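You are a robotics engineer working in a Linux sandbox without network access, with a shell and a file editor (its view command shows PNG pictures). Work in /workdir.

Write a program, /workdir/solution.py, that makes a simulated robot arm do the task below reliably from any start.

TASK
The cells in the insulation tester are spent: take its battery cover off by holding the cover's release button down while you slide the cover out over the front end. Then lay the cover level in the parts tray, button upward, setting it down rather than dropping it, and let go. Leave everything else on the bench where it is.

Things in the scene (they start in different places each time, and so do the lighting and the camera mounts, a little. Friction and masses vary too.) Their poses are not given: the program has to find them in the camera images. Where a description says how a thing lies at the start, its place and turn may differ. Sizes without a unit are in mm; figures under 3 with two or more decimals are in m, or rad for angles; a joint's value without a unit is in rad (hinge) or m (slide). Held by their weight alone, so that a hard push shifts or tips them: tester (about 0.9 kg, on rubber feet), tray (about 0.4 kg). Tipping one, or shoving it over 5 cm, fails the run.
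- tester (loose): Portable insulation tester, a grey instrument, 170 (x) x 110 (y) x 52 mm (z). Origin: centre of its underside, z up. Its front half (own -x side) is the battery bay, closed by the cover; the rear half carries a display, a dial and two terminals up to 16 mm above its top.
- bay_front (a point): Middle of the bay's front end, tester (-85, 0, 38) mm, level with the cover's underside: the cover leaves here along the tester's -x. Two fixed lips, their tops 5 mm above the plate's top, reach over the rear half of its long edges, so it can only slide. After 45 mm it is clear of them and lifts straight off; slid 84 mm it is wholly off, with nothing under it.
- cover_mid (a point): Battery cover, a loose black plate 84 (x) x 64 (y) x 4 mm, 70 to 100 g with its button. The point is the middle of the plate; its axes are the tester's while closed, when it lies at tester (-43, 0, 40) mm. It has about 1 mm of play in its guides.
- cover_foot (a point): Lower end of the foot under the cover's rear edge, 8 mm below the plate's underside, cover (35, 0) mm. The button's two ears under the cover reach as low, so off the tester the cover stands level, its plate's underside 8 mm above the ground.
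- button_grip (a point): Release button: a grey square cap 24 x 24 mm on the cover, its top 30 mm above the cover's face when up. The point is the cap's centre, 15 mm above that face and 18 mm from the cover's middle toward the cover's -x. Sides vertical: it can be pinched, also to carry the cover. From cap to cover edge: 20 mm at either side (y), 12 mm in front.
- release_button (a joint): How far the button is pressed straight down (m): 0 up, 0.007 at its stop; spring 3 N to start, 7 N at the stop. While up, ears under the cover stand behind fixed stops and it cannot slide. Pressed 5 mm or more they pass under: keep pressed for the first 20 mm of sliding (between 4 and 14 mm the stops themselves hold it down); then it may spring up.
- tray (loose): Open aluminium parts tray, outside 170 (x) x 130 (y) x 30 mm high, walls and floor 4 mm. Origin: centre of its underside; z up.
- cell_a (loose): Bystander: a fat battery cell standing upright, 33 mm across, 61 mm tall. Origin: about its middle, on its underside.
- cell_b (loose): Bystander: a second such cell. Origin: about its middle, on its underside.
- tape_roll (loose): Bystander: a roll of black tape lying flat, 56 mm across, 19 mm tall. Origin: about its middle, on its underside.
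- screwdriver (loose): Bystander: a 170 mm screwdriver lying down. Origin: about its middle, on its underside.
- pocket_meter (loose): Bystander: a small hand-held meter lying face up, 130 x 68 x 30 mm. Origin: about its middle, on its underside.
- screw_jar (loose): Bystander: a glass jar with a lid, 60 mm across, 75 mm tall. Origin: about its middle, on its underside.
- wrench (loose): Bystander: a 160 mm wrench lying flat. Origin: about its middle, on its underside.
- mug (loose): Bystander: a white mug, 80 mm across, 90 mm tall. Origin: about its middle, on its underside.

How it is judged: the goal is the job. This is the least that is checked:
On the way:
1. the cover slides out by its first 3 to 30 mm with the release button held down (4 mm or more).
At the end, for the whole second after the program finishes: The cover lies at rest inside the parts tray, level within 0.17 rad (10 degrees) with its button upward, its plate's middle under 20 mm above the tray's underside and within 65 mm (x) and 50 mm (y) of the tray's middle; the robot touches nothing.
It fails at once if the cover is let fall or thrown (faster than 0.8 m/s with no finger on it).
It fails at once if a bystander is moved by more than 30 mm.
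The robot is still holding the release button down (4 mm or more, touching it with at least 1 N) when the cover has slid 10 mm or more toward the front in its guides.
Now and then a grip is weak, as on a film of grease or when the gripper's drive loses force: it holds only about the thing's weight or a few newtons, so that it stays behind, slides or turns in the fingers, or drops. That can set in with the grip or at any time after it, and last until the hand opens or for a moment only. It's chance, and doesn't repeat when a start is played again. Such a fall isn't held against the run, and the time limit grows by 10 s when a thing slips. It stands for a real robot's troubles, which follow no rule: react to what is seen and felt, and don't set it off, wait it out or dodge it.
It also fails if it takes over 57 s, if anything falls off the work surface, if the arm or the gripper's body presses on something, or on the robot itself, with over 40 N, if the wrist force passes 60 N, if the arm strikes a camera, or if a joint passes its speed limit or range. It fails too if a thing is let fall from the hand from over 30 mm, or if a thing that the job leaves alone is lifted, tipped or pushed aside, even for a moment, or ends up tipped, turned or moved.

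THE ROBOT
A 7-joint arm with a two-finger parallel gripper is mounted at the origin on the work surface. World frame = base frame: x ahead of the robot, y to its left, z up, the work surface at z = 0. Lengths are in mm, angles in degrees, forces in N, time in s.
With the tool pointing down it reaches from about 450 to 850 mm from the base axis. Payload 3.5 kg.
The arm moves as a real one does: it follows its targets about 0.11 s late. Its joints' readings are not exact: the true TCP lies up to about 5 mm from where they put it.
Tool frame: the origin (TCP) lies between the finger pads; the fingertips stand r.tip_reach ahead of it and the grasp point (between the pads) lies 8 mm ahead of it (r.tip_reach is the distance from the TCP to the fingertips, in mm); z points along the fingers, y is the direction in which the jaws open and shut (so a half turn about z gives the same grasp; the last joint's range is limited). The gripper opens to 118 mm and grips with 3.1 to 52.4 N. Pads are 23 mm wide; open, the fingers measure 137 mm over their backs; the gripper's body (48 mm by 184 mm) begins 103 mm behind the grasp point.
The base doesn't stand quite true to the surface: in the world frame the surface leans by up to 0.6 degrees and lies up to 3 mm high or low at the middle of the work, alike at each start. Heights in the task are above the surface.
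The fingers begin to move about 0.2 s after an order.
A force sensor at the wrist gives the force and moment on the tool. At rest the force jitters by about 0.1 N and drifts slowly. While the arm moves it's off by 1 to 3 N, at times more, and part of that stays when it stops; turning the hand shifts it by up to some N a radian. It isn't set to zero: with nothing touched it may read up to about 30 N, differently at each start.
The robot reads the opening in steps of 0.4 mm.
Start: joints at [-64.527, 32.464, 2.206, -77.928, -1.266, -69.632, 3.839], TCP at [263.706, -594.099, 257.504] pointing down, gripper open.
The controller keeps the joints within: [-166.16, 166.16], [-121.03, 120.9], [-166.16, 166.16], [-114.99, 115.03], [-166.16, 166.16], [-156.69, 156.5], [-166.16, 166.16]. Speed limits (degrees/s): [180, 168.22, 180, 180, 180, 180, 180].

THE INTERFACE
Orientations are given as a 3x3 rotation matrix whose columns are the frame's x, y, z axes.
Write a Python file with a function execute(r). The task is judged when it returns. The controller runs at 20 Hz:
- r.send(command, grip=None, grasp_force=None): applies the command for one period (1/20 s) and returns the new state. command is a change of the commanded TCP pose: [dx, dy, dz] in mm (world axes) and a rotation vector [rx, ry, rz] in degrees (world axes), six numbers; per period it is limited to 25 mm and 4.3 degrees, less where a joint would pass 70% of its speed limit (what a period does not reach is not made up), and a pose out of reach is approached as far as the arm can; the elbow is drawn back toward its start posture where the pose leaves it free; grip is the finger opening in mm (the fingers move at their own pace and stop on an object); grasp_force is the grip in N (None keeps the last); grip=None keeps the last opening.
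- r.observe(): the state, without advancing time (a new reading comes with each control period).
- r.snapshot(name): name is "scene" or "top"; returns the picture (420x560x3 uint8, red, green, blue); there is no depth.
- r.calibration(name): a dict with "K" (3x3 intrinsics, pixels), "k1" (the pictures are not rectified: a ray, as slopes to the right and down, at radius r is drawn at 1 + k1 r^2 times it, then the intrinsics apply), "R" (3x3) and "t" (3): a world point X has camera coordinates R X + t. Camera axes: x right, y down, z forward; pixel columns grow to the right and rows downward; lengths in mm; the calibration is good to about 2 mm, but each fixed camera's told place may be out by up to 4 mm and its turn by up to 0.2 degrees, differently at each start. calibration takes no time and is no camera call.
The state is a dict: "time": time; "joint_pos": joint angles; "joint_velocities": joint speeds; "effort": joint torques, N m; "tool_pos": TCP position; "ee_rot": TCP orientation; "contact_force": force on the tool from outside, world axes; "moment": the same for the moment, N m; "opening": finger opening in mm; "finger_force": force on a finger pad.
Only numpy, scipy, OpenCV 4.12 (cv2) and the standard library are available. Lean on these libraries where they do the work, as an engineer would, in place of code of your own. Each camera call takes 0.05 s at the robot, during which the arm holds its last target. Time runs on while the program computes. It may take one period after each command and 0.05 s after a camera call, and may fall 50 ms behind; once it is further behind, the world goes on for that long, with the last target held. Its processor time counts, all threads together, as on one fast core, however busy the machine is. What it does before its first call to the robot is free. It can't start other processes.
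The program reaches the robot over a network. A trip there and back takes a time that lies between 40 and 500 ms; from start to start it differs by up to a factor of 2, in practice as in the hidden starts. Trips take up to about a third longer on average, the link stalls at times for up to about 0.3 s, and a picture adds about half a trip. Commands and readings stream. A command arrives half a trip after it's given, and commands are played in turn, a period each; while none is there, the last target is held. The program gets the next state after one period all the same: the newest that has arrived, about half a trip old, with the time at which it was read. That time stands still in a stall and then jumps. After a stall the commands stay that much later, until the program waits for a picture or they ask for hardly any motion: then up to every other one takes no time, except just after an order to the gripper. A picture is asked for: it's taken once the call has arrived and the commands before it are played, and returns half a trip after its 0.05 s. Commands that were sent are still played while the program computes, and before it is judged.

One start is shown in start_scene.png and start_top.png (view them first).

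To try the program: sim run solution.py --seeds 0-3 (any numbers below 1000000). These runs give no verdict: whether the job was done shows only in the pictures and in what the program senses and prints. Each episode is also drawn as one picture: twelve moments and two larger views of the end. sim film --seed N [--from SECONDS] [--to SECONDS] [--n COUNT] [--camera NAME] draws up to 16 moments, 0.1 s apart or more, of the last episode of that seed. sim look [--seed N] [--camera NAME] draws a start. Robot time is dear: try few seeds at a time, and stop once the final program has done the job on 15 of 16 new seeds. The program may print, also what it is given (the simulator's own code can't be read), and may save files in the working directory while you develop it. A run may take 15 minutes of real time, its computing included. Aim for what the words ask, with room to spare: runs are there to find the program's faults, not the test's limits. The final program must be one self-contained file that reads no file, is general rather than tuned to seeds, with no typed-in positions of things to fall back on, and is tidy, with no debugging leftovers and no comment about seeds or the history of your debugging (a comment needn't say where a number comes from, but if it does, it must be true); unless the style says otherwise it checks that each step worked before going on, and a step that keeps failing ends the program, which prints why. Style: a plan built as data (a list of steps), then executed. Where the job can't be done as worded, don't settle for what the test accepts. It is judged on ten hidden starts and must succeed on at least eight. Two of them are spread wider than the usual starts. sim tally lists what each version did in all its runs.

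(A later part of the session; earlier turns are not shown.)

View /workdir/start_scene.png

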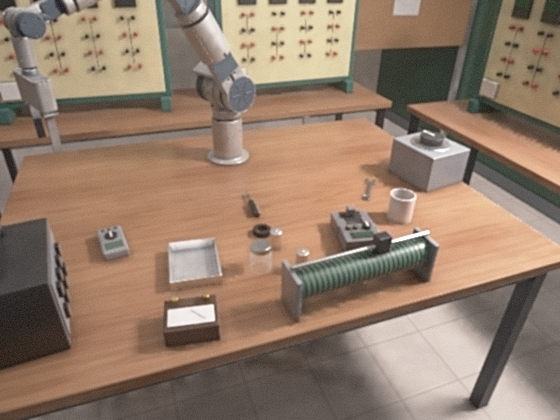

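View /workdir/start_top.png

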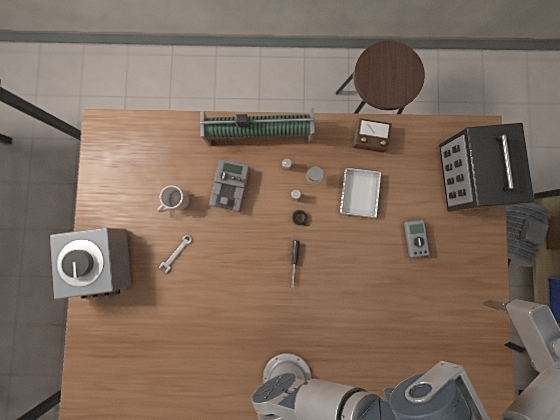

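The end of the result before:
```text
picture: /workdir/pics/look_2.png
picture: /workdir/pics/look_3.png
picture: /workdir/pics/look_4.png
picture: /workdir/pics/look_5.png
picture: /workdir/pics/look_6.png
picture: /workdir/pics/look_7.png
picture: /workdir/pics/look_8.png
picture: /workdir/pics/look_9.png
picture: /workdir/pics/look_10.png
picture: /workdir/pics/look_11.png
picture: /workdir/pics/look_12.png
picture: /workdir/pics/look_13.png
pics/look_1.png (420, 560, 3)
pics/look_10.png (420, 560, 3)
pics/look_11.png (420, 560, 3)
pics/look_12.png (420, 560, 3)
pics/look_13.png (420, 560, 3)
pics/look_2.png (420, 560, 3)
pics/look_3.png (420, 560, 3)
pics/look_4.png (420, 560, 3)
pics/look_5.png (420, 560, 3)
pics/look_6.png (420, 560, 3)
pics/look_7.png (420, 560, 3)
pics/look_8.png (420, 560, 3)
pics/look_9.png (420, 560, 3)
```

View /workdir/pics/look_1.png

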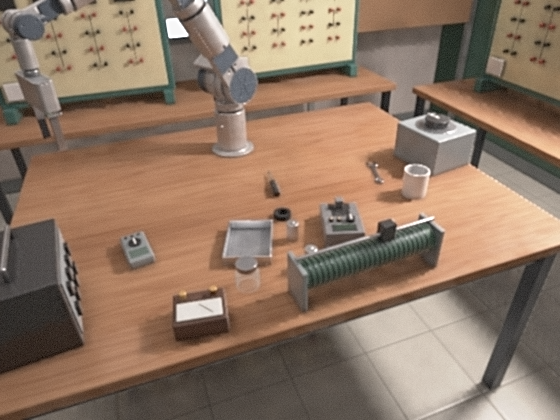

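```bash
cd /workdir; python3 -c "
import cv2,numpy as np
im=[cv2.resize(cv2.imread(f'pics/look_{i}.png')[100:310,120:470],None,fx=1.6,fy=1.6,interpolation=cv2.INTER_CUBIC) for i in range(2,14)]
cv2.imwrite('/tmp/z.png',np.vstack([np.hstack(im[i:i+3]) for i in range(0,12,3)]))"
```

View /tmp/z.png

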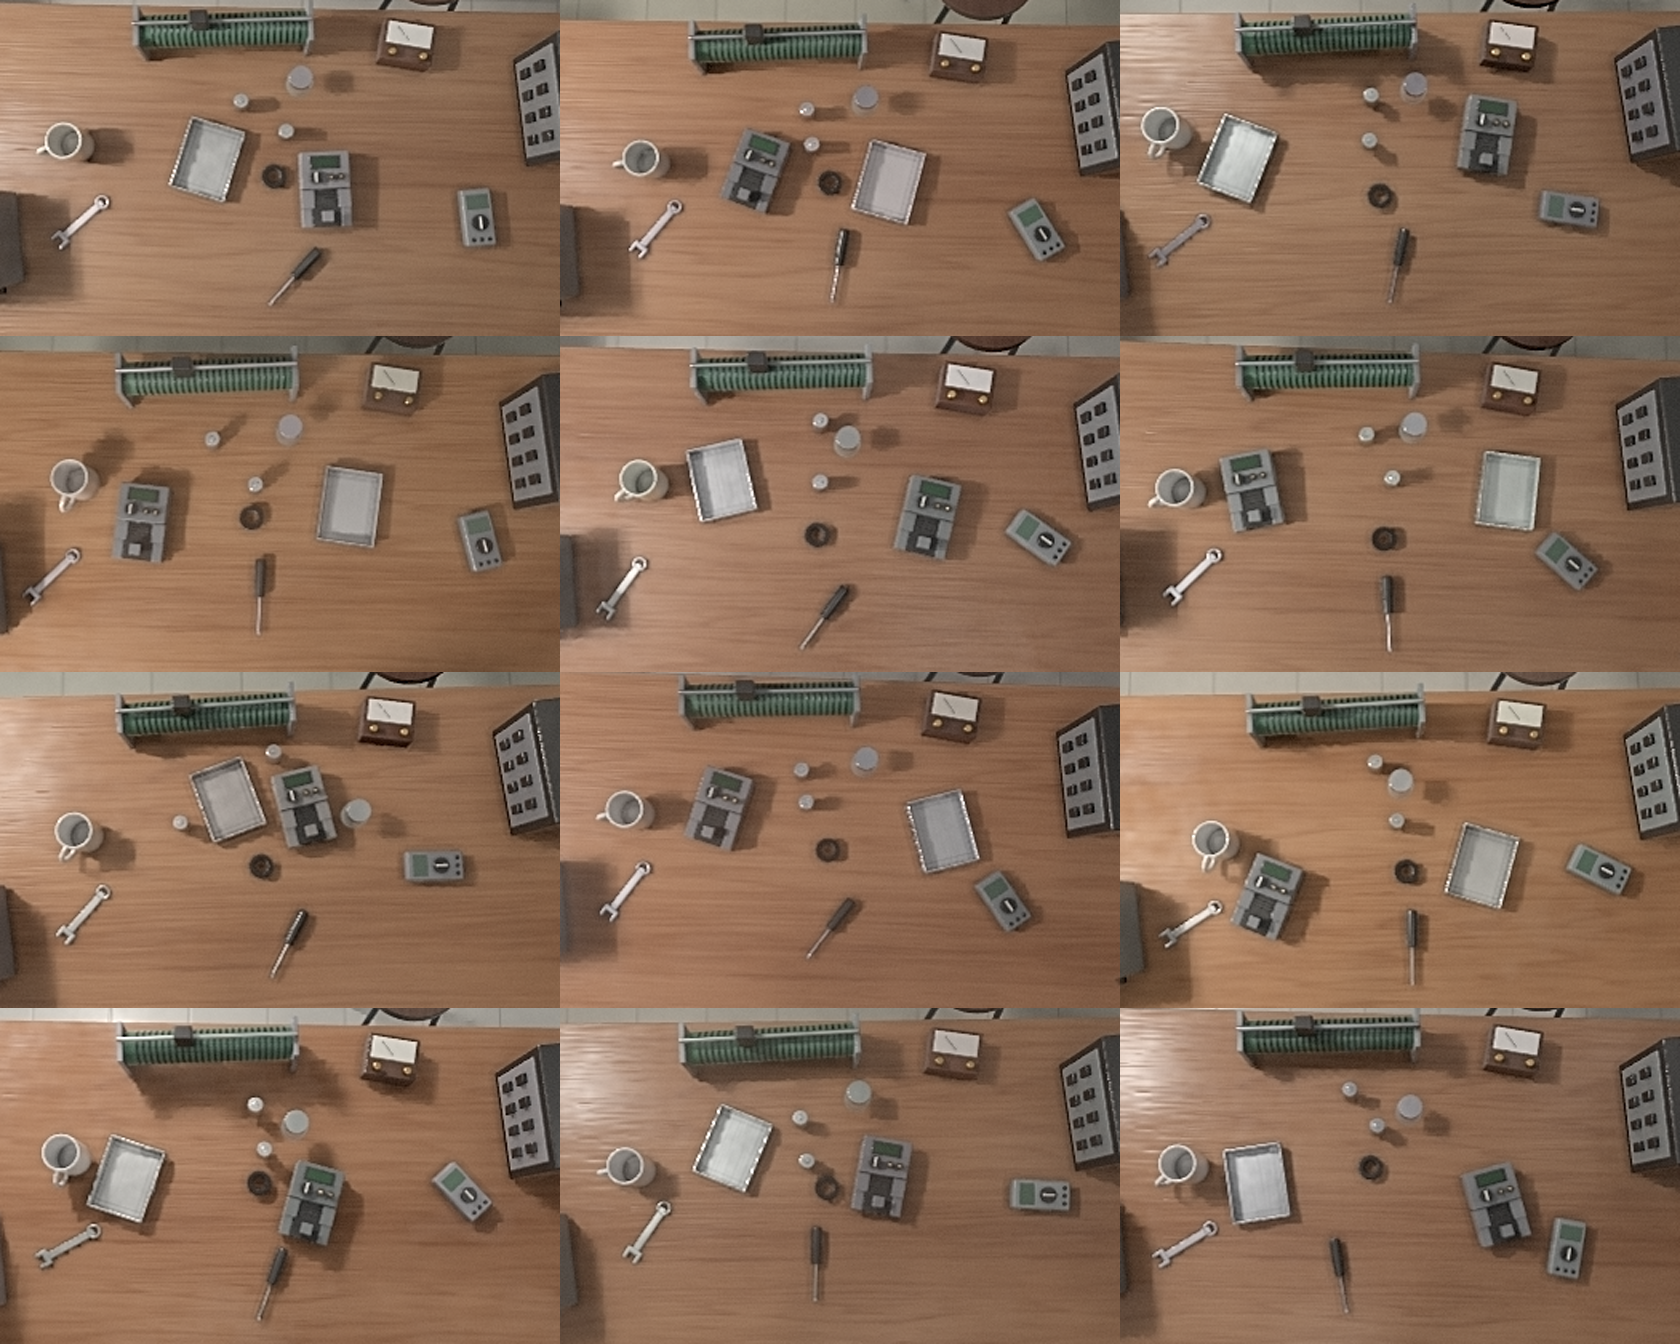

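```bash
cd /workdir; mkdir -p dev; cat > dev/rect.py <<'E'
import cv2,numpy as np,pickle
def project(c,P):
    X=P@c['R'].T+c['t']; s=X[...,:2]/X[...,2:]
    s=s*(1+c['k1']*(s**2).sum(-1,keepdims=True))
    return s*c['K'][[0,1],[0,1]]+c['K'][:2,2]
def ortho(im,c,z,x,y,yaw,hx,hy,res):
    u,v=np.meshgrid(np.arange(-hx,hx+.01,res),np.arange(hy,-hy-.01,-res))
    P=np.stack([x+u*np.cos(yaw)-v*np.sin(yaw),y+u*np.sin(yaw)+v*np.cos(yaw),u*0+z],-1)
    p=project(c,P).astype('f4')
    return cv2.remap(im,p[...,0],p[...,1],cv2.INTER_CUBIC)
if __name__=='__main__':
    o=[]
    for i in (0,1):
        d=pickle.load(open(f'data/d{i:03d}.pkl','rb'))
        for n in('top','scene'):
            c=d[n+'_cal'];print(-c['R'].T@c['t'])
            print(np.std(d[n][0].astype(float)-d[n][1])/1.414)
        o.append(ortho(np.mean(d['top'],0).astype('f4'),d['top_cal'],45,650,0,0,300,450,.75))
    cv2.imwrite('/tmp/z.png',np.hstack(o)[...,::-1])
E
python3 dev/rect.py; for s in $(seq 15 44); do sim look --seed $s --camera top >/dev/null; done; ls pics | wc -l
```

View /tmp/z.png

```text
[ 451.29675792   20.26203637 1220.67805016]
1.8183153198940756
[1569.69727675 -369.00994347  719.9996214 ]
2.8148309783452388
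[ 466.27327495   10.56618524 1197.94132687]
1.7906080926195802
[1567.8591352  -347.20789196  756.58089341]
3.012174059678789
43
[ WARN:0@2.549] global loadsave.cpp:1063 imwrite_ Unsupported depth image for selected encoder is fallbacked to CV_8U.
```

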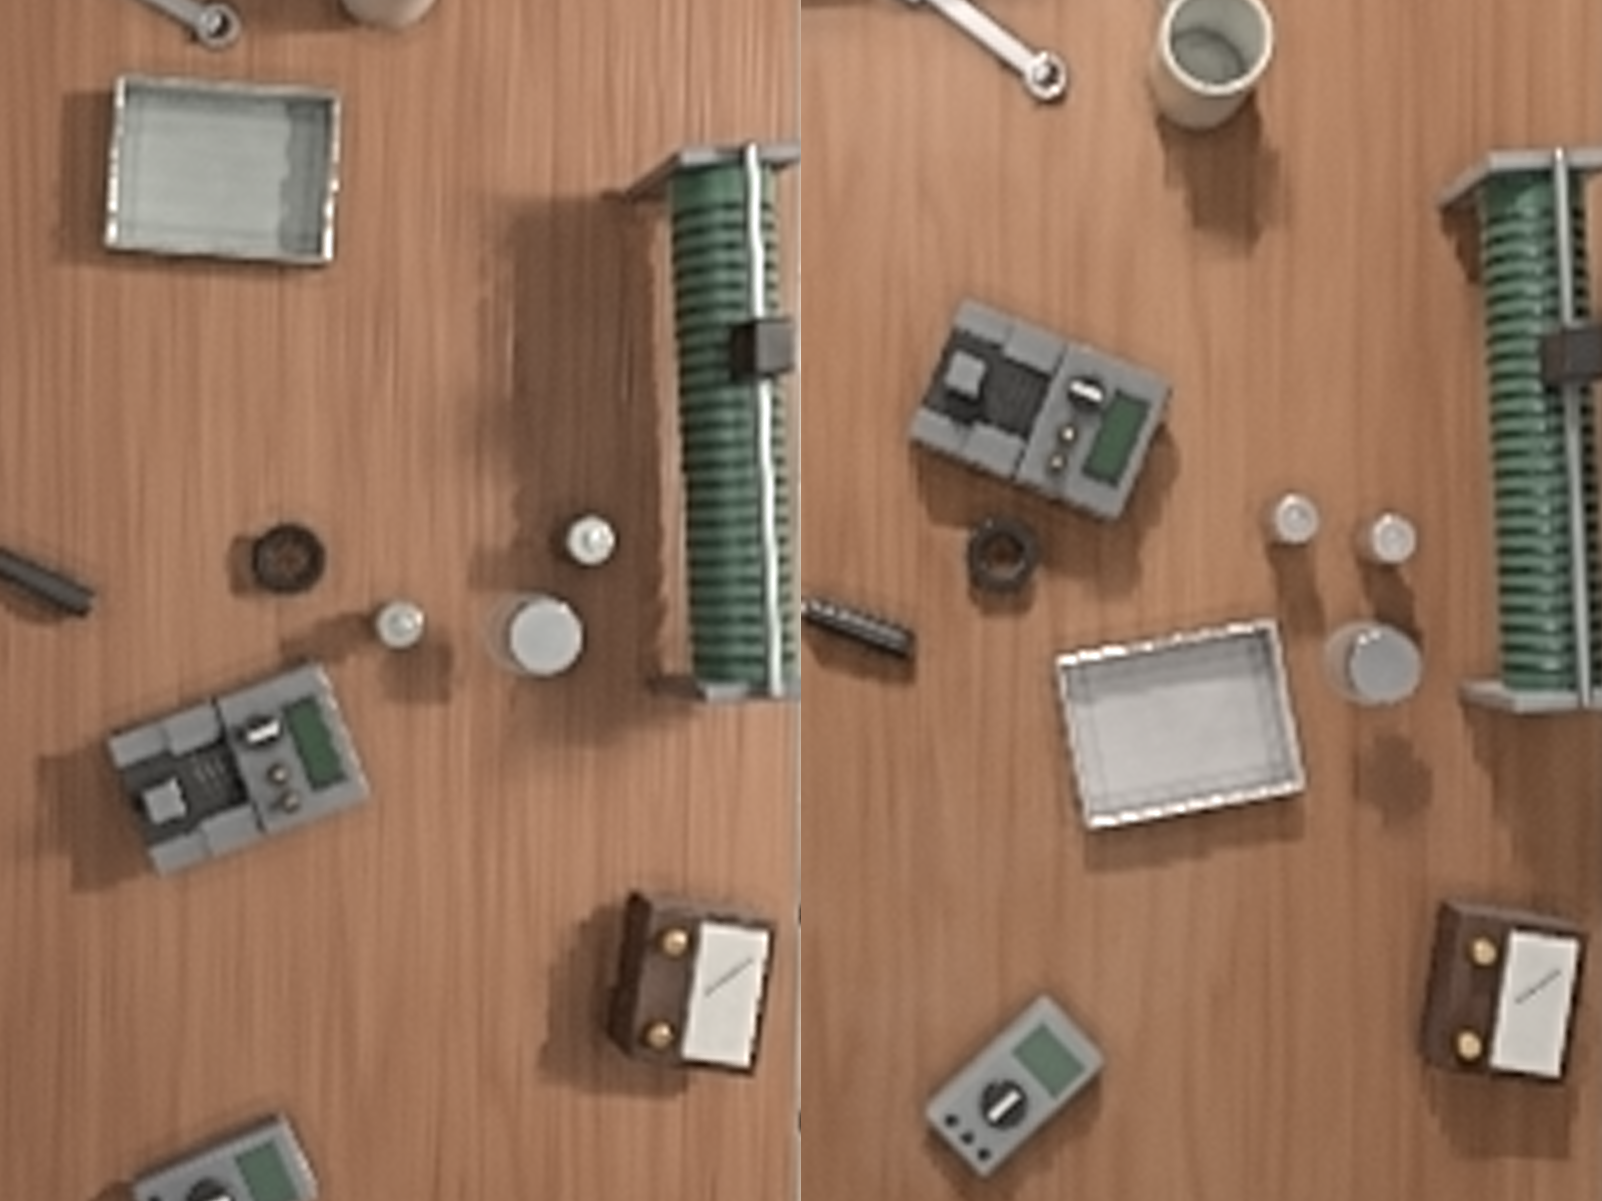

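```bash
cd /workdir; cat > dev/vis.py <<'E'
import cv2
import numpy as np
from scipy.optimize import least_squares
from scipy.spatial.transform import Rotation

cv2.setNumThreads(1)

# ---------------------------------------------------------------- models
# A model is a list of boxes (x0, x1, y0, y1, z0, z1, material), drawn in order.
BENCH, GREY, BLACK, GREEN, CAP, METAL, RIM = range(7)
# Rough look of each material in the search map: (brightness, redness).
LOOK = {BENCH: (1.0, 1.0), GREY: (1.0, 0.1), BLACK: (0.45, 0.15), GREEN: (0.55, -0.1),
        CAP: (1.05, 0.1), METAL: (1.3, 0.1), RIM: (1.4, 0.15)}
COVER = [(-42, 42, -32, 32, -2, 2, BLACK), (-30, -6, -12, 12, 2, 32, CAP)]
TESTER = [(-85, 0, -55, 55, 0, 42, GREY), (-85, -1, -33, 33, 42, 42, BLACK),
          (-43, 0, -55, -26, 42, 47, GREY), (-43, 0, 26, 55, 42, 47, GREY),
          (0, 85, -55, 55, 42, 52, GREY), (45, 73, -33, 33, 52, 53, GREEN),
          (-73, -49, -12, 12, 42, 72, CAP)]
TRAY = [(-85, 85, -65, 65, 0, 30, RIM), (-81, 81, -61, 61, 30, 30, METAL)]
FACES = [((0, 1, 3, 2), (-1, 0, 0)), ((4, 5, 7, 6), (1, 0, 0)), ((0, 1, 5, 4), (0, -1, 0)),
         ((2, 3, 7, 6), (0, 1, 0)), ((0, 2, 6, 4), (0, 0, -1)), ((1, 3, 7, 5), (0, 0, 1))]

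def turn(yaw):
    return Rotation.from_euler("z", yaw, degrees=True).as_matrix()

class View:
    def __init__(self, image, cal):
        self.image = image.astype(np.float32)
        self.cal = cal
        self.eye = -cal["R"].T @ cal["t"]

    def project(self, points):
        c = self.cal
        p = points @ c["R"].T + c["t"]
        slope = p[..., :2] / p[..., 2:]
        slope = slope * (1 + c["k1"] * (slope ** 2).sum(-1, keepdims=True))
        return slope * np.diag(c["K"])[:2] + c["K"][:2, 2]

CELL=4.0
XS=np.arange(250,950,CELL); YS=np.arange(-600,600,CELL)
def plan_view(view,z):
    x,y=np.meshgrid(XS,YS,indexing='ij')
    p=view.project(np.stack([x,y,np.full_like(x,z)],-1)).astype(np.float32)
    rgb=cv2.remap(view.image,p,None,cv2.INTER_LINEAR,borderMode=cv2.BORDER_REPLICATE)
    bright=rgb.mean(-1)
    red=(rgb[...,0]-rgb[...,1])/(bright+10)
    return np.dstack([bright/np.median(bright),red/np.median(red)])

def template(model,yaw,margin=10):
    box=np.array(model)[:,:4]
    lo=box[:,[0,2]].min(0)-margin; hi=box[:,[1,3]].max(0)+margin
    n=int(np.hypot(*hi)/CELL)+1
    g=np.arange(-n,n+1)*CELL
    p=np.stack(np.meshgrid(g,g,indexing='ij'),-1)@turn(yaw)[:2,:2]
    inside=lambda x0,x1,y0,y1:(p[...,0]>=x0)&(p[...,0]<=x1)&(p[...,1]>=y0)&(p[...,1]<=y1)
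    look=np.ones(p.shape,np.float32)
    for b in model: look[inside(*b[:4])]=LOOK[b[6]]
    return look,inside(lo[0],hi[0],lo[1],hi[1]).astype(np.float32)

def search(view,model,z,yaws,weights=(1,1)):
    plan=plan_view(view,z)*np.float32(weights)
    best=(np.inf,)
    for yaw in yaws:
        look,mask=template(model,yaw)
        cost=cv2.matchTemplate(plan,look*np.float32(weights),cv2.TM_SQDIFF,mask=mask)/mask.sum()
        i,j=np.unravel_index(cost.argmin(),cost.shape); n=len(mask)//2
        best=min(best,(cost[i,j],XS[i+n],YS[j+n],yaw))
    return best

SUB=4
def coverage(view,model,pos,rot,corner,size):
    labels=np.zeros((size*SUB,size*SUB),np.uint8)
    for *b,material in model:
        pts=np.array([(x,y,z) for x in b[:2] for y in b[2:4] for z in b[4:]])@rot.T+pos
        pix=np.round((((view.project(pts)-corner)+.5)*SUB-.5)*16).astype(np.int32)
        for ids,normal in FACES:
            if (rot@normal)@(view.eye-pts[ids[0]])>0:
                cv2.fillConvexPoly(labels,pix[list(ids)],2*material+(normal[2]==0),shift=4)
    used=[0]+[2*m+s for m in sorted({b[6] for b in model}) for s in (0,1)]
    maps=np.dstack([cv2.resize((labels==k).astype(np.float32),(size,size),interpolation=cv2.INTER_AREA) for k in used])
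    return cv2.GaussianBlur(maps,(0,0),.7)

def refine(view,model,x,y,z,yaw,size=80,dbg=None):
    corner=np.round(view.project(np.array([x,y,z+25.]))-size/2).astype(int)
    patch=cv2.getRectSubPix(view.image,(size,size),tuple(corner+(size-1)/2))
    patch=cv2.GaussianBlur(patch,(0,0),.6)
    q=np.array([x,y,yaw],float)
    for _ in range(2):
        cov=lambda q:coverage(view,model,np.array([q[0],q[1],z]),turn(q[2]),corner,size)
        body=(cov(q)[...,0]<.5).astype(np.uint8)
        near=cv2.dilate(body,np.ones((5,5)))>0
        out=(cv2.dilate(body,np.ones((3,3)))==0).astype(np.float32)
        ground=cv2.GaussianBlur(patch*out[...,None],(0,0),1.5)/(cv2.GaussianBlur(out,(0,0),1.5)[...,None]+1e-6)
        def residual(d):
            c=cov(q+d)[near]
            b=patch[near]-c[:,:1]*ground[near]
            colours=np.linalg.lstsq(c[:,1:],b,rcond=1e-3)[0]
            return (b-c[:,1:]@colours).ravel()
        def jac(d):
            return np.stack([(residual(d+e)-residual(d-e))/1.6 for e in .8*np.eye(3)],1)
        f=least_squares(residual,np.zeros(3),jac,loss='soft_l1',f_scale=8,max_nfev=5)
        q=q+f.x
    return q,np.sqrt(np.mean(f.fun**2))
E
cat > dev/t1.py <<'E'
import sys,time,pickle; sys.path.insert(0,'dev')
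from vis import *; from rect import ortho
d=pickle.load(open('data/d000.pkl','rb'))
ims=[(d['top'][0],d['top_cal'])]
d=pickle.load(open('data/d001.pkl','rb'))
ims+=[(d['top'][0],d['top_cal'])]
ims+=[(cv2.imread(f'pics/look_{i}.png')[...,::-1],d['top_cal']) for i in range(2,44)]
o=[];o2=[]
for im,c in ims:
    v=View(im,c);t=time.process_time()
    a=search(v,TESTER,47,range(-180,180,10),(1.5,1)); b=search(v,TRAY,28,range(-90,90,10),(.7,1));t1=time.process_time()
    qa,ea=refine(v,TESTER,a[1],a[2],0,a[3]);qb,eb=refine(v,TRAY,b[1],b[2],0,b[3])
    print(np.round(a,3),qa.round(1),round(ea,1),np.round(b,3),qb.round(1),round(eb,1),round(t1-t,2),round(time.process_time()-t1,2))
    o.append(ortho(v.image,c,47,*qa[:2],np.radians(qa[2]),100,70,.25));o2.append(ortho(v.image,c,30,*qb[:2],np.radians(qb[2]),100,80,1))
m=np.mean(o,0)*1.5
for k in range(0,801,40): m[:8,k]=255
for k in range(0,561,40): m[k,:8]=255
cv2.imwrite('/tmp/m.png',m[...,::-1].clip(0,255).astype('u1'))
o=[np.vstack([a[::4,::4],b]) for a,b in zip(o,o2)]
cv2.imwrite('/tmp/z.png',np.vstack([np.hstack(o[i:i+11]) for i in range(0,44,11)])[...,::-1].clip(0,255).astype('u1'))
E
OMP_NUM_THREADS=1 python3 dev/t1.py
```

View /tmp/z.png

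View /tmp/m.png

```text
[ 1.20e-01  5.30e+02 -1.28e+02  2.00e+01] [ 529.7 -125.8   20.5] 14.3 [6.60e-02 5.18e+02 3.28e+02 0.00e+00] [516.6 326.1  -4. ] 21.3 2.39 0.22
[ 1.45e-01  5.30e+02  1.44e+02 -2.00e+01] [529.7 143.2 -21.9] 14.3 [ 5.30e-02  6.38e+02 -9.60e+01  1.00e+01] [641.8 -98.3  10.7] 20.1 2.87 0.29
[ 1.55e-01  5.54e+02 -1.40e+02  0.00e+00] [ 554.6 -140.7    2.3] 16.3 [ 6.10e-02  6.26e+02  1.20e+02 -2.00e+01] [623.5 120.3 -16.8] 23.8 2.14 0.22
[ 1.63e-01  5.98e+02  1.48e+02 -2.00e+01] [599.2 147.3 -19.9] 14.0 [ 6.50e-02  5.74e+02 -1.52e+02 -2.00e+01] [ 572.2 -151.3  -16.2] 18.8 2.11 0.2
[ 1.69e-01  6.78e+02 -2.40e+02 -1.00e+01] [ 678.1 -238.    -9.8] 15.0 [ 1.48e-01  6.30e+02  3.24e+02 -2.00e+01] [628.5 323.1 -21. ] 31.0 2.36 0.3
[ 1.71e-01  5.62e+02  2.68e+02 -1.00e+01] [562.9 267.4  -5.9] 13.4 [ 3.90e-02  5.98e+02 -2.00e+02 -1.00e+01] [ 600.7 -205.1   -9.1] 14.1 2.28 0.27
[ 1.62e-01  5.74e+02 -2.36e+02 -1.00e+01] [ 573.3 -236.8  -14.2] 13.9 [7.60e-02 6.62e+02 2.28e+02 1.00e+01] [660.5 225.8  12.8] 25.2 2.13 0.22
[2.12e-01 6.38e+02 2.88e+02 1.00e+01] [636.  289.4  11.7] 15.6 [ 6.40e-02  6.34e+02 -2.88e+02 -1.00e+01] [ 632.3 -286.7   -8.4] 15.6 2.41 0.29
[ 1.67e-01  6.78e+02 -9.60e+01  1.00e+01] [678.5 -93.8  13.9] 15.1 [5.00e-02 6.98e+02 7.60e+01 2.00e+01] [698.1  76.6  20.4] 18.5 2.21 0.18
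[ 1.62e-01  6.78e+02  2.28e+02 -2.00e+01] [676.5 229.5 -17.5] 13.4 [ 5.40e-02  6.22e+02 -2.72e+02  1.00e+01] [ 623.6 -273.8   12.7] 17.1 2.47 0.25
[ 1.93e-01  4.78e+02  2.56e+02 -2.00e+01] [480.1 253.2 -21. ] 16.5 [ 5.10e-02  5.46e+02 -2.28e+02 -2.00e+01] [ 543.5 -231.2  -17.1] 18.4 2.23 0.48
[ 2.05e-01  5.42e+02 -1.12e+02 -2.00e+01] [ 543.8 -111.2  -15.2] 14.4 [ 7.80e-02  6.02e+02  3.04e+02 -2.00e+01] [600.4 303.  -18.6] 23.7 2.11 0.21
[ 1.31e-01  6.02e+02 -1.32e+02 -1.00e+01] [ 602.8 -133.8  -10.9] 12.2 [ 1.27e-01  6.70e+02  2.00e+02 -2.00e+01] [668.9 199.  -22.1] 25.5 2.11 0.24
[ 1.88e-01  5.38e+02 -2.56e+02  1.00e+01] [ 538.1 -254.    15.1] 12.3 [1.01e-01 5.90e+02 2.80e+02 1.00e+01] [589.7 280.1   8.5] 27.4 2.08 0.23
[ 1.52e-01  6.66e+02  1.60e+02 -2.00e+01] [667.  158.5 -21.4] 11.2 [ 4.80e-02  6.14e+02 -1.60e+02 -1.00e+01] [ 614.2 -159.1   -8.3] 16.8 2.12 0.25
[ 1.72e-01  6.30e+02 -1.92e+02 -1.00e+01] [ 628.8 -191.9   -6.2] 14.0 [8.50e-02 6.50e+02 1.36e+02 2.00e+01] [650.8 133.2  16.8] 26.9 2.13 0.24
[ 1.28e-01  6.58e+02  3.20e+01 -1.00e+01] [659.5  32.1  -7. ] 11.7 [ 5.70e-02  5.02e+02 -2.88e+02  0.00e+00] [ 500.2 -293.3    3.1] 15.7 2.1 0.23
[ 1.39e-01  6.38e+02 -2.48e+02 -2.00e+01] [ 636.9 -247.9  -20.8] 15.6 [6.30e-02 6.94e+02 2.24e+02 0.00e+00] [693.8 224.    1.9] 22.9 2.18 0.21
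[ 1.41e-01  5.86e+02 -1.72e+02 -2.00e+01] [ 586.1 -173.5  -20.3] 11.2 [6.70e-02 5.30e+02 1.32e+02 0.00e+00] [530.2 135.6   2.2] 22.5 2.15 0.24
[ 1.59e-01  5.18e+02 -2.80e+02  0.00e+00] [ 517.5 -280.1    0.8] 11.3 [5.90e-02 6.34e+02 1.00e+02 2.00e+01] [633.8  97.6  21.9] 20.4 2.14 0.2
[ 1.24e-01  6.86e+02  1.16e+02 -2.00e+01] [684.9 116.8 -17.9] 11.0 [ 5.40e-02  5.82e+02 -5.20e+01 -2.00e+01] [582.7 -56.4 -17.1] 14.0 2.27 0.21
[ 1.37e-01  6.22e+02 -9.60e+01  1.00e+01] [620.3 -98.    7.7] 12.8 [7.70e-02 5.94e+02 1.80e+02 2.00e+01] [592.5 178.2  15.6] 20.0 2.13 0.28
[ 2.40e-01  6.38e+02  3.12e+02 -2.00e+01] [637.6 311.3 -18.5] 16.3 [ 6.20e-02  6.06e+02 -2.36e+02 -1.00e+01] [ 606.6 -235.8  -15.2] 16.0 2.12 0.23
[ 1.51e-01  6.70e+02 -1.44e+02  0.00e+00] [ 671.3 -142.4   -0.9] 13.3 [ 1.25e-01  5.54e+02  2.48e+02 -2.00e+01] [551.9 245.9 -20.5] 28.6 2.1 0.2
[2.10e-01 6.54e+02 2.44e+02 0.00e+00] [655.2 243.6  -4.3] 12.6 [ 5.90e-02  5.86e+02 -2.64e+02  1.00e+01] [ 586.1 -265.    14.2] 17.4 2.09 0.24
[1.73e-01 6.50e+02 2.60e+02 1.00e+01] [648.8 258.7   8.8] 12.9 [ 5.20e-02  5.90e+02 -2.04e+02 -2.00e+01] [ 589.9 -203.9  -17. ] 15.2 2.07 0.24
[ 1.57e-01  6.58e+02 -1.00e+02 -1.00e+01] [ 658.8 -100.    -9.3] 14.9 [ 6.70e-02  5.66e+02  1.72e+02 -2.00e+01] [564.  169.9 -15.5] 19.8 2.97 0.34
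[ 1.84e-01  6.18e+02  1.60e+02 -2.00e+01] [619.  157.8 -21.7] 16.4 [ 5.90e-02  5.78e+02 -1.20e+02  2.00e+01] [ 579.5 -124.9   19.6] 20.6 2.95 0.2
[ 1.34e-01  6.74e+02  1.64e+02 -1.00e+01] [672.4 164.   -9.8] 14.0 [ 6.60e-02  5.98e+02 -3.56e+02  0.00e+00] [ 597.3 -362.9   -5.1] 17.5 2.69 0.24
[1.53e-01 5.66e+02 1.76e+02 1.00e+01] [566.9 174.1   5.9] 11.8 [ 6.30e-02  6.26e+02 -2.64e+02 -2.00e+01] [ 625.6 -265.3  -16.5] 20.3 2.15 0.26
[ 1.62e-01  5.10e+02 -2.36e+02  0.00e+00] [ 509.  -236.7   -1.2] 15.3 [ 7.20e-02  6.38e+02  1.96e+02 -2.00e+01] [635.8 195.7 -16.1] 23.0 2.15 0.22
[ 1.32e-01  6.58e+02 -6.00e+01 -1.00e+01] [658.  -60.8  -7.1] 12.7 [1.87e-01 5.82e+02 2.76e+02 1.00e+01] [581.2 275.6   9.4] 29.5 2.12 0.2
[ 1.66e-01  6.18e+02 -3.04e+02 -1.00e+01] [ 617.2 -306.   -12.9] 12.9 [9.90e-02 6.22e+02 2.68e+02 0.00e+00] [619.4 268.3   0.9] 32.6 2.11 0.21
[1.58e-01 6.22e+02 1.40e+02 1.00e+01] [621.2 138.2   6.1] 12.1 [ 6.10e-02  5.42e+02 -2.20e+02  2.00e+01] [ 545.2 -224.3   16.8] 16.7 2.25 0.27
[ 1.46e-01  5.06e+02 -1.80e+02  2.00e+01] [ 504.8 -180.1   21.2] 10.7 [9.60e-02 5.22e+02 2.92e+02 2.00e+01] [522.2 289.1  19.3] 28.4 2.23 0.19
[ 1.59e-01  5.18e+02  1.12e+02 -1.00e+01] [519.1 113.8  -4.9] 12.3 [ 5.90e-02  5.90e+02 -2.48e+02  2.00e+01] [ 592.  -246.4   15.8] 15.2 2.19 0.52
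[ 1.43e-01  5.10e+02 -1.80e+02  1.00e+01] [ 511.  -178.8   10.9] 12.6 [ 5.90e-02  5.94e+02  1.16e+02 -2.00e+01] [594.  113.1 -19.6] 22.0 2.65 0.2
[1.45e-01 5.70e+02 8.40e+01 0.00e+00] [570.1  87.    5. ] 11.7 [ 5.70e-02  6.22e+02 -1.96e+02  0.00e+00] [ 621.8 -195.1   -1.2] 17.8 2.17 0.27
[ 1.35e-01  6.86e+02 -1.68e+02 -1.00e+01] [ 685.2 -166.    -9. ] 12.0 [ 7.70e-02  6.18e+02  1.56e+02 -1.00e+01] [615.9 154.9 -12.1] 20.7 2.89 0.2
[ 1.15e-01  6.02e+02 -2.72e+02 -2.00e+01] [ 602.5 -272.   -19.5] 11.8 [ 5.60e-02  6.10e+02  2.88e+02 -1.00e+01] [610.1 288.7  -7.5] 20.2 2.13 0.24
[1.60e-01 5.70e+02 1.56e+02 1.00e+01] [569.2 156.8  14.5] 12.2 [ 7.10e-02  5.70e+02 -1.64e+02  0.00e+00] [ 570.6 -166.4    3.9] 18.2 2.29 0.24
[1.91e-01 5.54e+02 2.72e+02 1.00e+01] [552.3 271.2   7.8] 12.1 [ 4.8e-02  6.5e+02 -8.8e+01  1.0e+01] [651.3 -88.8  11.3] 17.9 2.37 0.25
[2.28e-01 5.26e+02 2.40e+02 1.00e+01] [526.7 239.8  14.7] 13.3 [ 5.0e-02  6.5e+02 -1.6e+02 -1.0e+01] [ 650.2 -159.5  -12.3] 15.8 2.32 0.23
[2.07e-01 5.42e+02 2.16e+02 2.00e+01] [541.9 214.7  23.5] 14.8 [ 5.00e-02  6.42e+02 -9.20e+01 -1.00e+01] [640.3 -92.6  -6.5] 13.9 2.22 0.33
```

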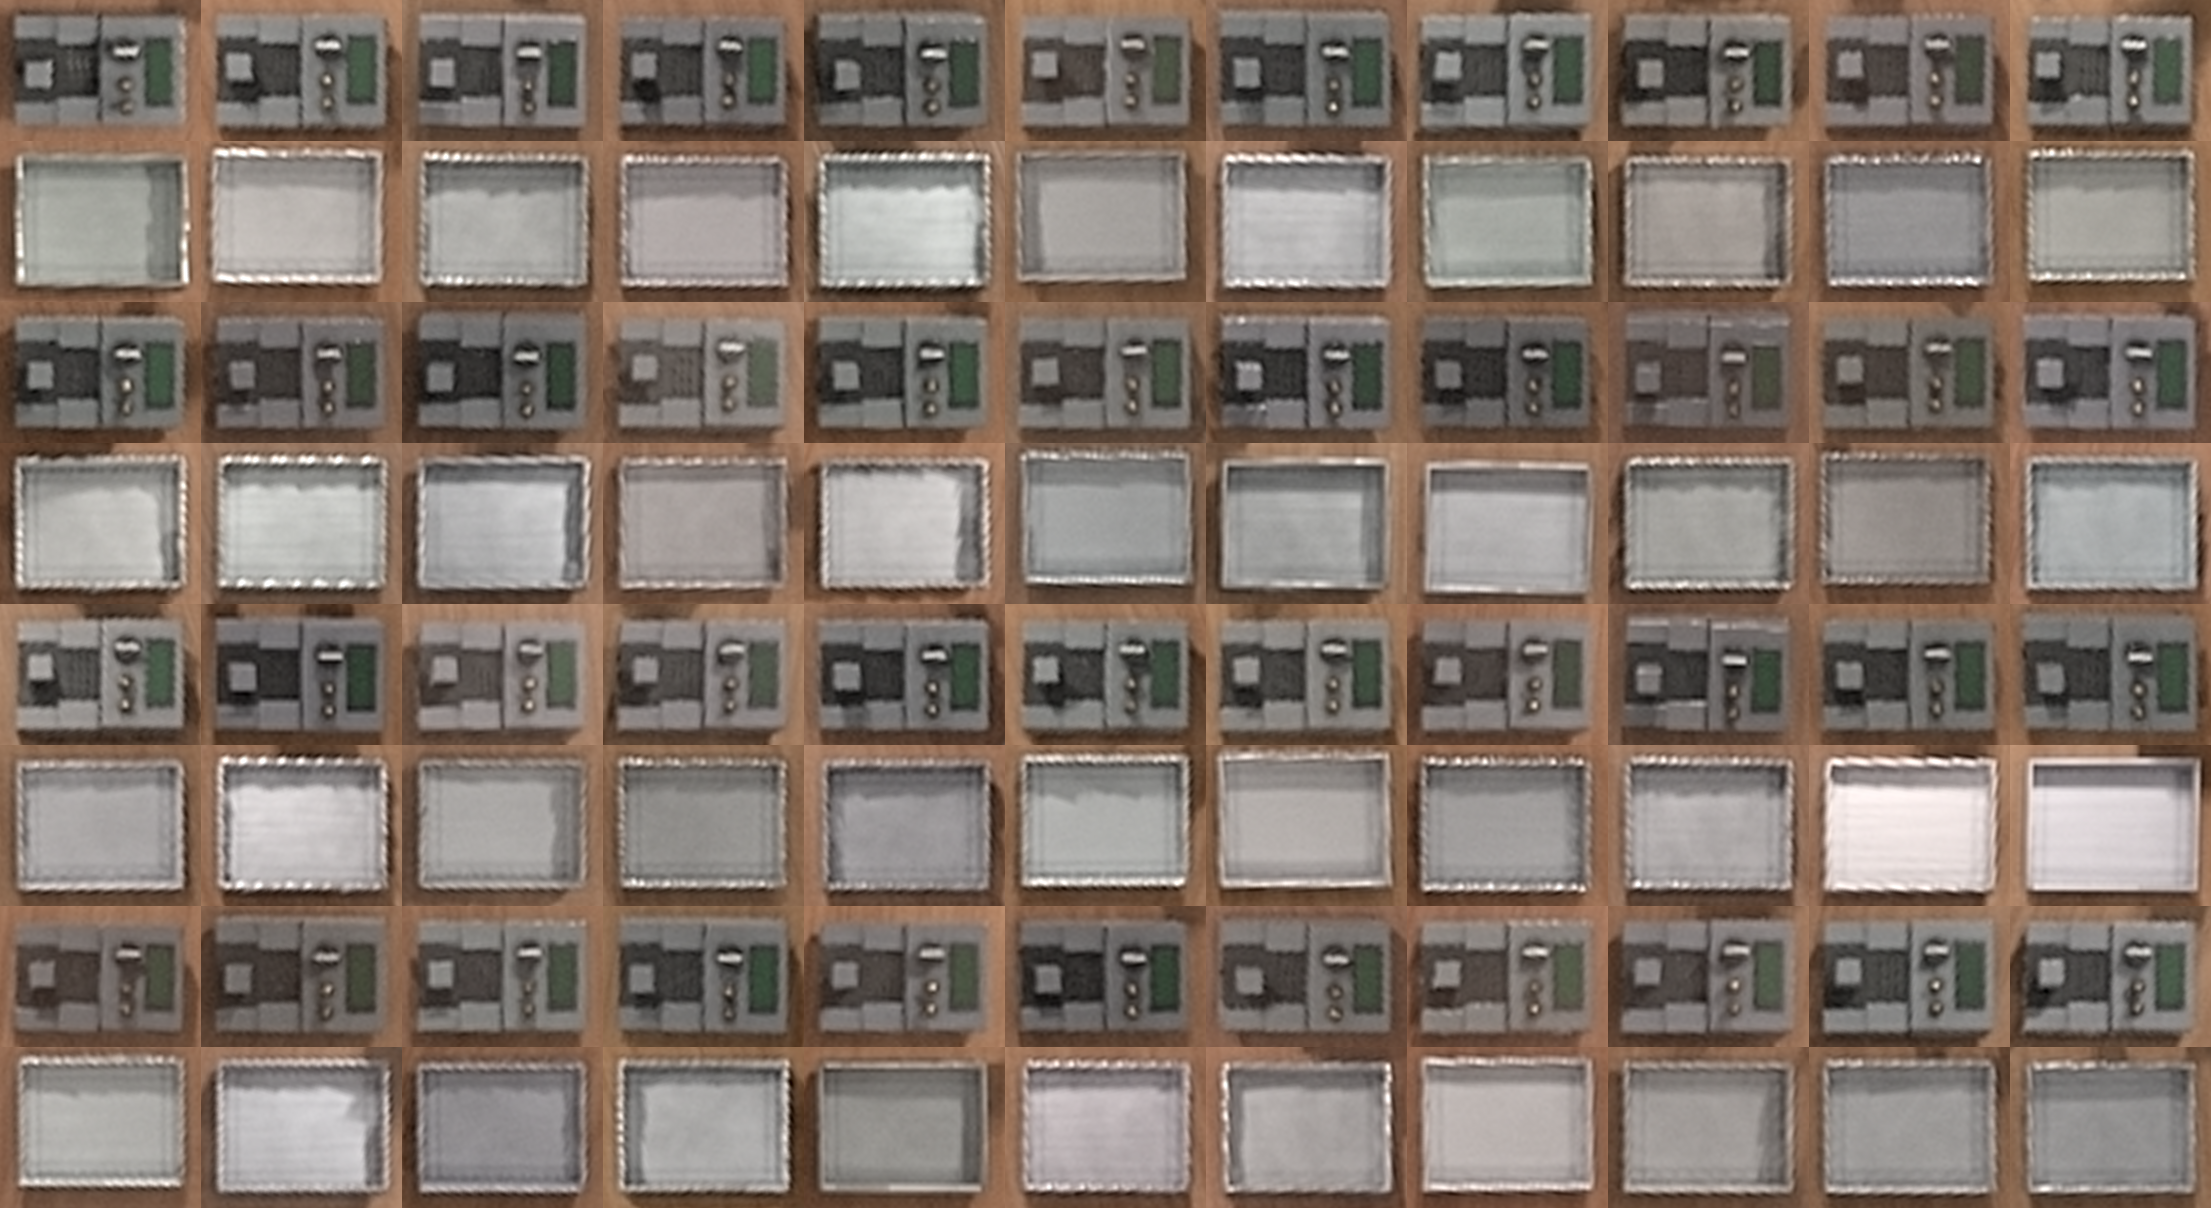

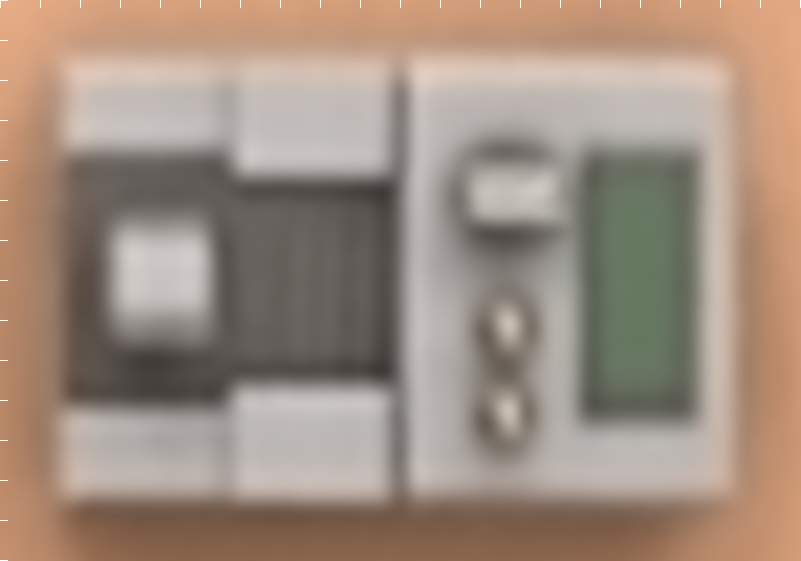

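```bash
cd /workdir; cp dev/vis.py exp1.py; sed -i 's/CELL=4.0/CELL=6.0/' exp1.py; cat >> exp1.py <<'E'

import pickle,os
def execute(r):
    log=[];marks=[];pics={}
    v=View(r.snapshot('top'),r.calibration('top'))
    a=search(v,TESTER,47,range(-40,41,10),(1.5,1)); q,_=refine(v,TESTER,a[1],a[2],0,a[3])
    print(q)
    s=r.observe(); cmd=dict(p=s['tool_pos'].copy(),R=s['ee_rot'].copy())
    def send(d=np.zeros(6),**k):
        s=r.send(d,**k); cmd['p']=cmd['p']+d[:3]; cmd['R']=Rotation.from_rotvec(d[3:],degrees=True).as_matrix()@cmd['R']
        log.append(dict(s,cmd=cmd['p'].copy())); return s
    def wait(t,**k):
        for i in range(int(t*20)): s=send(**k)
        return s
    def move(p,R,T,smooth=True):
        d=np.r_[p-cmd['p'],Rotation.from_matrix(R@cmd['R'].T).as_rotvec(degrees=True)]
        u=np.linspace(0,1,int(T*20)+1)
        if smooth:u=(1-np.cos(np.pi*u))/2
        for w in np.diff(u): send(d*w)
    def mark(n):
        s=log[-1];marks.append((len(log),n))
        print(n,round(s['time'],2),'err',(s['tool_pos']-cmd['p']).round(2),'rot',Rotation.from_matrix(s['ee_rot']@cmd['R'].T).as_rotvec(degrees=True).round(2),'F',(T.T@np.mean([l['contact_force'] for l in log[-4:]],0)).round(2),s['opening'],round(s['finger_force'],2))
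    T=turn(q[2]); D=np.diag([1.,-1,-1])
    cap=np.array([q[0],q[1],0])+T@[-61,0,0]
    Ry=T@D; Rx=turn(q[2]+90)@D
    up=lambda z:np.array([0,0,z])
    send(grip=60,grasp_force=3.1)
    move(cap+up(200),Ry,3); wait(.8);mark('above')
    move(cap+up(76),Ry,1.3);wait(1);mark('down')
    pics['a']=r.snapshot('scene');pics['b']=r.snapshot('top')
    wait(2,grip=0);mark('yclose')
    wait(1,grip=60);mark('open')
    move(cap+up(76),Rx,1.8);wait(1);mark('turned')
    wait(2,grip=0);mark('xclose')
    pics['c']=r.snapshot('scene')
    wait(1,grip=60);mark('open')
    move(cap+up(105),Rx,.6);wait(1.5,grip=0);mark('closed above')
    f0=log[-1]['contact_force'][2]
    for i in range(150):
        s=send(np.array([0,0,-.2,0,0,0]))
        if s['contact_force'][2]-f0>9:break
    wait(1);mark('pressed')
    move(cap+up(105),Rx,2);wait(1);mark('up')
    pickle.dump((log,marks,T,pics),open('data/exp1.pkl','wb'))
E
sim run exp1.py --seeds 0
cat > dev/plot.py <<'E'
import pickle,sys,numpy as np,cv2
def plot(series,t,marks,fn,W=1700,H=190):
    out=[]
    for name,y in series:
        y=np.array(y,float).reshape(len(t),-1);im=np.full((H,W,3),255,'u1');lo,hi=y.min()-1e-3,y.max()+1e-3
        X=((t-t[0])/(t[-1]-t[0])*(W-60)+55).astype(int)
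        for g in np.linspace(lo,hi,5):
            Y=int(H-10-(g-lo)/(hi-lo)*(H-25));cv2.line(im,(55,Y),(W,Y),(225,)*3);cv2.putText(im,f'{g:.1f}',(0,Y+4),0,.42,(0,0,0))
        for i,n in marks:
            if 0<i<=len(t): cv2.line(im,(X[i-1],0),(X[i-1],H),(190,)*3);cv2.putText(im,n[:14],(X[i-1]+2,H-2),0,.38,(90,90,90))
        for k in range(y.shape[1]):
            cv2.polylines(im,[np.c_[X,H-10-(y[:,k]-lo)/(hi-lo)*(H-25)].astype('i4')],False,[(0,0,220),(0,150,0),(220,0,0)][k],1,cv2.LINE_AA)
        cv2.putText(im,name+f' t={t[0]:.1f}..{t[-1]:.1f}',(60,12),0,.45,(0,0,0));out.append(im)
    cv2.imwrite(fn,np.vstack(out))
if __name__=='__main__':
    log,marks,T,pics=pickle.load(open(sys.argv[1],'rb'))
    a=int(sys.argv[2]) if len(sys.argv)>2 else 0; b=int(sys.argv[3]) if len(sys.argv)>3 else len(log)
    log=log[a:b];marks=[(i-a,n) for i,n in marks]
    g=lambda k:np.array([l[k] for l in log]);t=g('time')
    F=g('contact_force');M=g('moment')
    plot([('F',(F-F[0])@T),('M',(M-M[0])@T),('z',np.c_[g('tool_pos')[:,2],g('cmd')[:,2]].clip(0,120)),('err',((g('tool_pos')-g('cmd'))@T).clip(-4,4)),('open',g('opening')),('ff',g('finger_force'))],t,marks,'/tmp/p.png')
E
python3 dev/plot.py data/exp1.pkl
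```

View /tmp/p.png

```text
seed 0: ran (28.77 s, 0.12 s of it while the program computed)
  peaks (forces smoothed over 0.04 s; joint_speed as a share of its limit): {'wrist_N': 19.04, 'joint_speed': 0.56}
  printed:
    [529.3094907 143.115059  -22.13505  ]
    above 4.11 err [0.08 0.47 0.72] rot [-0.08 -0.09  0.16] F [  0.69  18.56 -28.32] 59.888 0.0
    down 6.41 err [-0.27 -0.41  0.49] rot [-0.05 -0.04 -0.01] F [  0.74  18.36 -28.48] 59.888 0.0
    yclose 8.77 err [ 0.22 -0.24  0.61] rot [-0.02 -0.1  -0.01] F [  0.78  17.98 -27.37] 24.034 3.1
    open 9.77 err [-0.04 -0.29  0.8 ] rot [-0.03 -0.07 -0.  ] F [  0.7   18.3  -28.32] 59.888 0.0
    turned 12.57 err [-1.93 -1.08  1.29] rot [0.04 0.02 0.01] F [  0.88  17.12 -28.42] 59.888 0.0
    xclose 14.57 err [ 0.25 -0.4   0.75] rot [ 0.07 -0.06 -0.01] F [ -2.16  17.81 -27.85] 24.034 3.1
    open 15.76 err [ 0.06 -0.26  0.75] rot [ 0.07 -0.04 -0.  ] F [  1.28  16.63 -28.38] 59.888 0.0
    closed above 17.86 err [ 0.08 -0.23  0.94] rot [ 0.08 -0.05 -0.  ] F [  0.9   16.69 -28.58] 0.39399999999999996 0.0
    pressed 24.36 err [ 0.12 -0.18  1.69] rot [ 0.08 -0.06  0.  ] F [ -1.9   16.88 -10.59] 0.39399999999999996 8.81
    up 27.36 err [ 0.01 -0.27  0.72] rot [ 0.07 -0.03 -0.  ] F [  0.98  16.57 -28.48] 0.39399999999999996 0.0
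seed 0 drawn, picture: /workdir/pics/film_3_0.png
1 run
```

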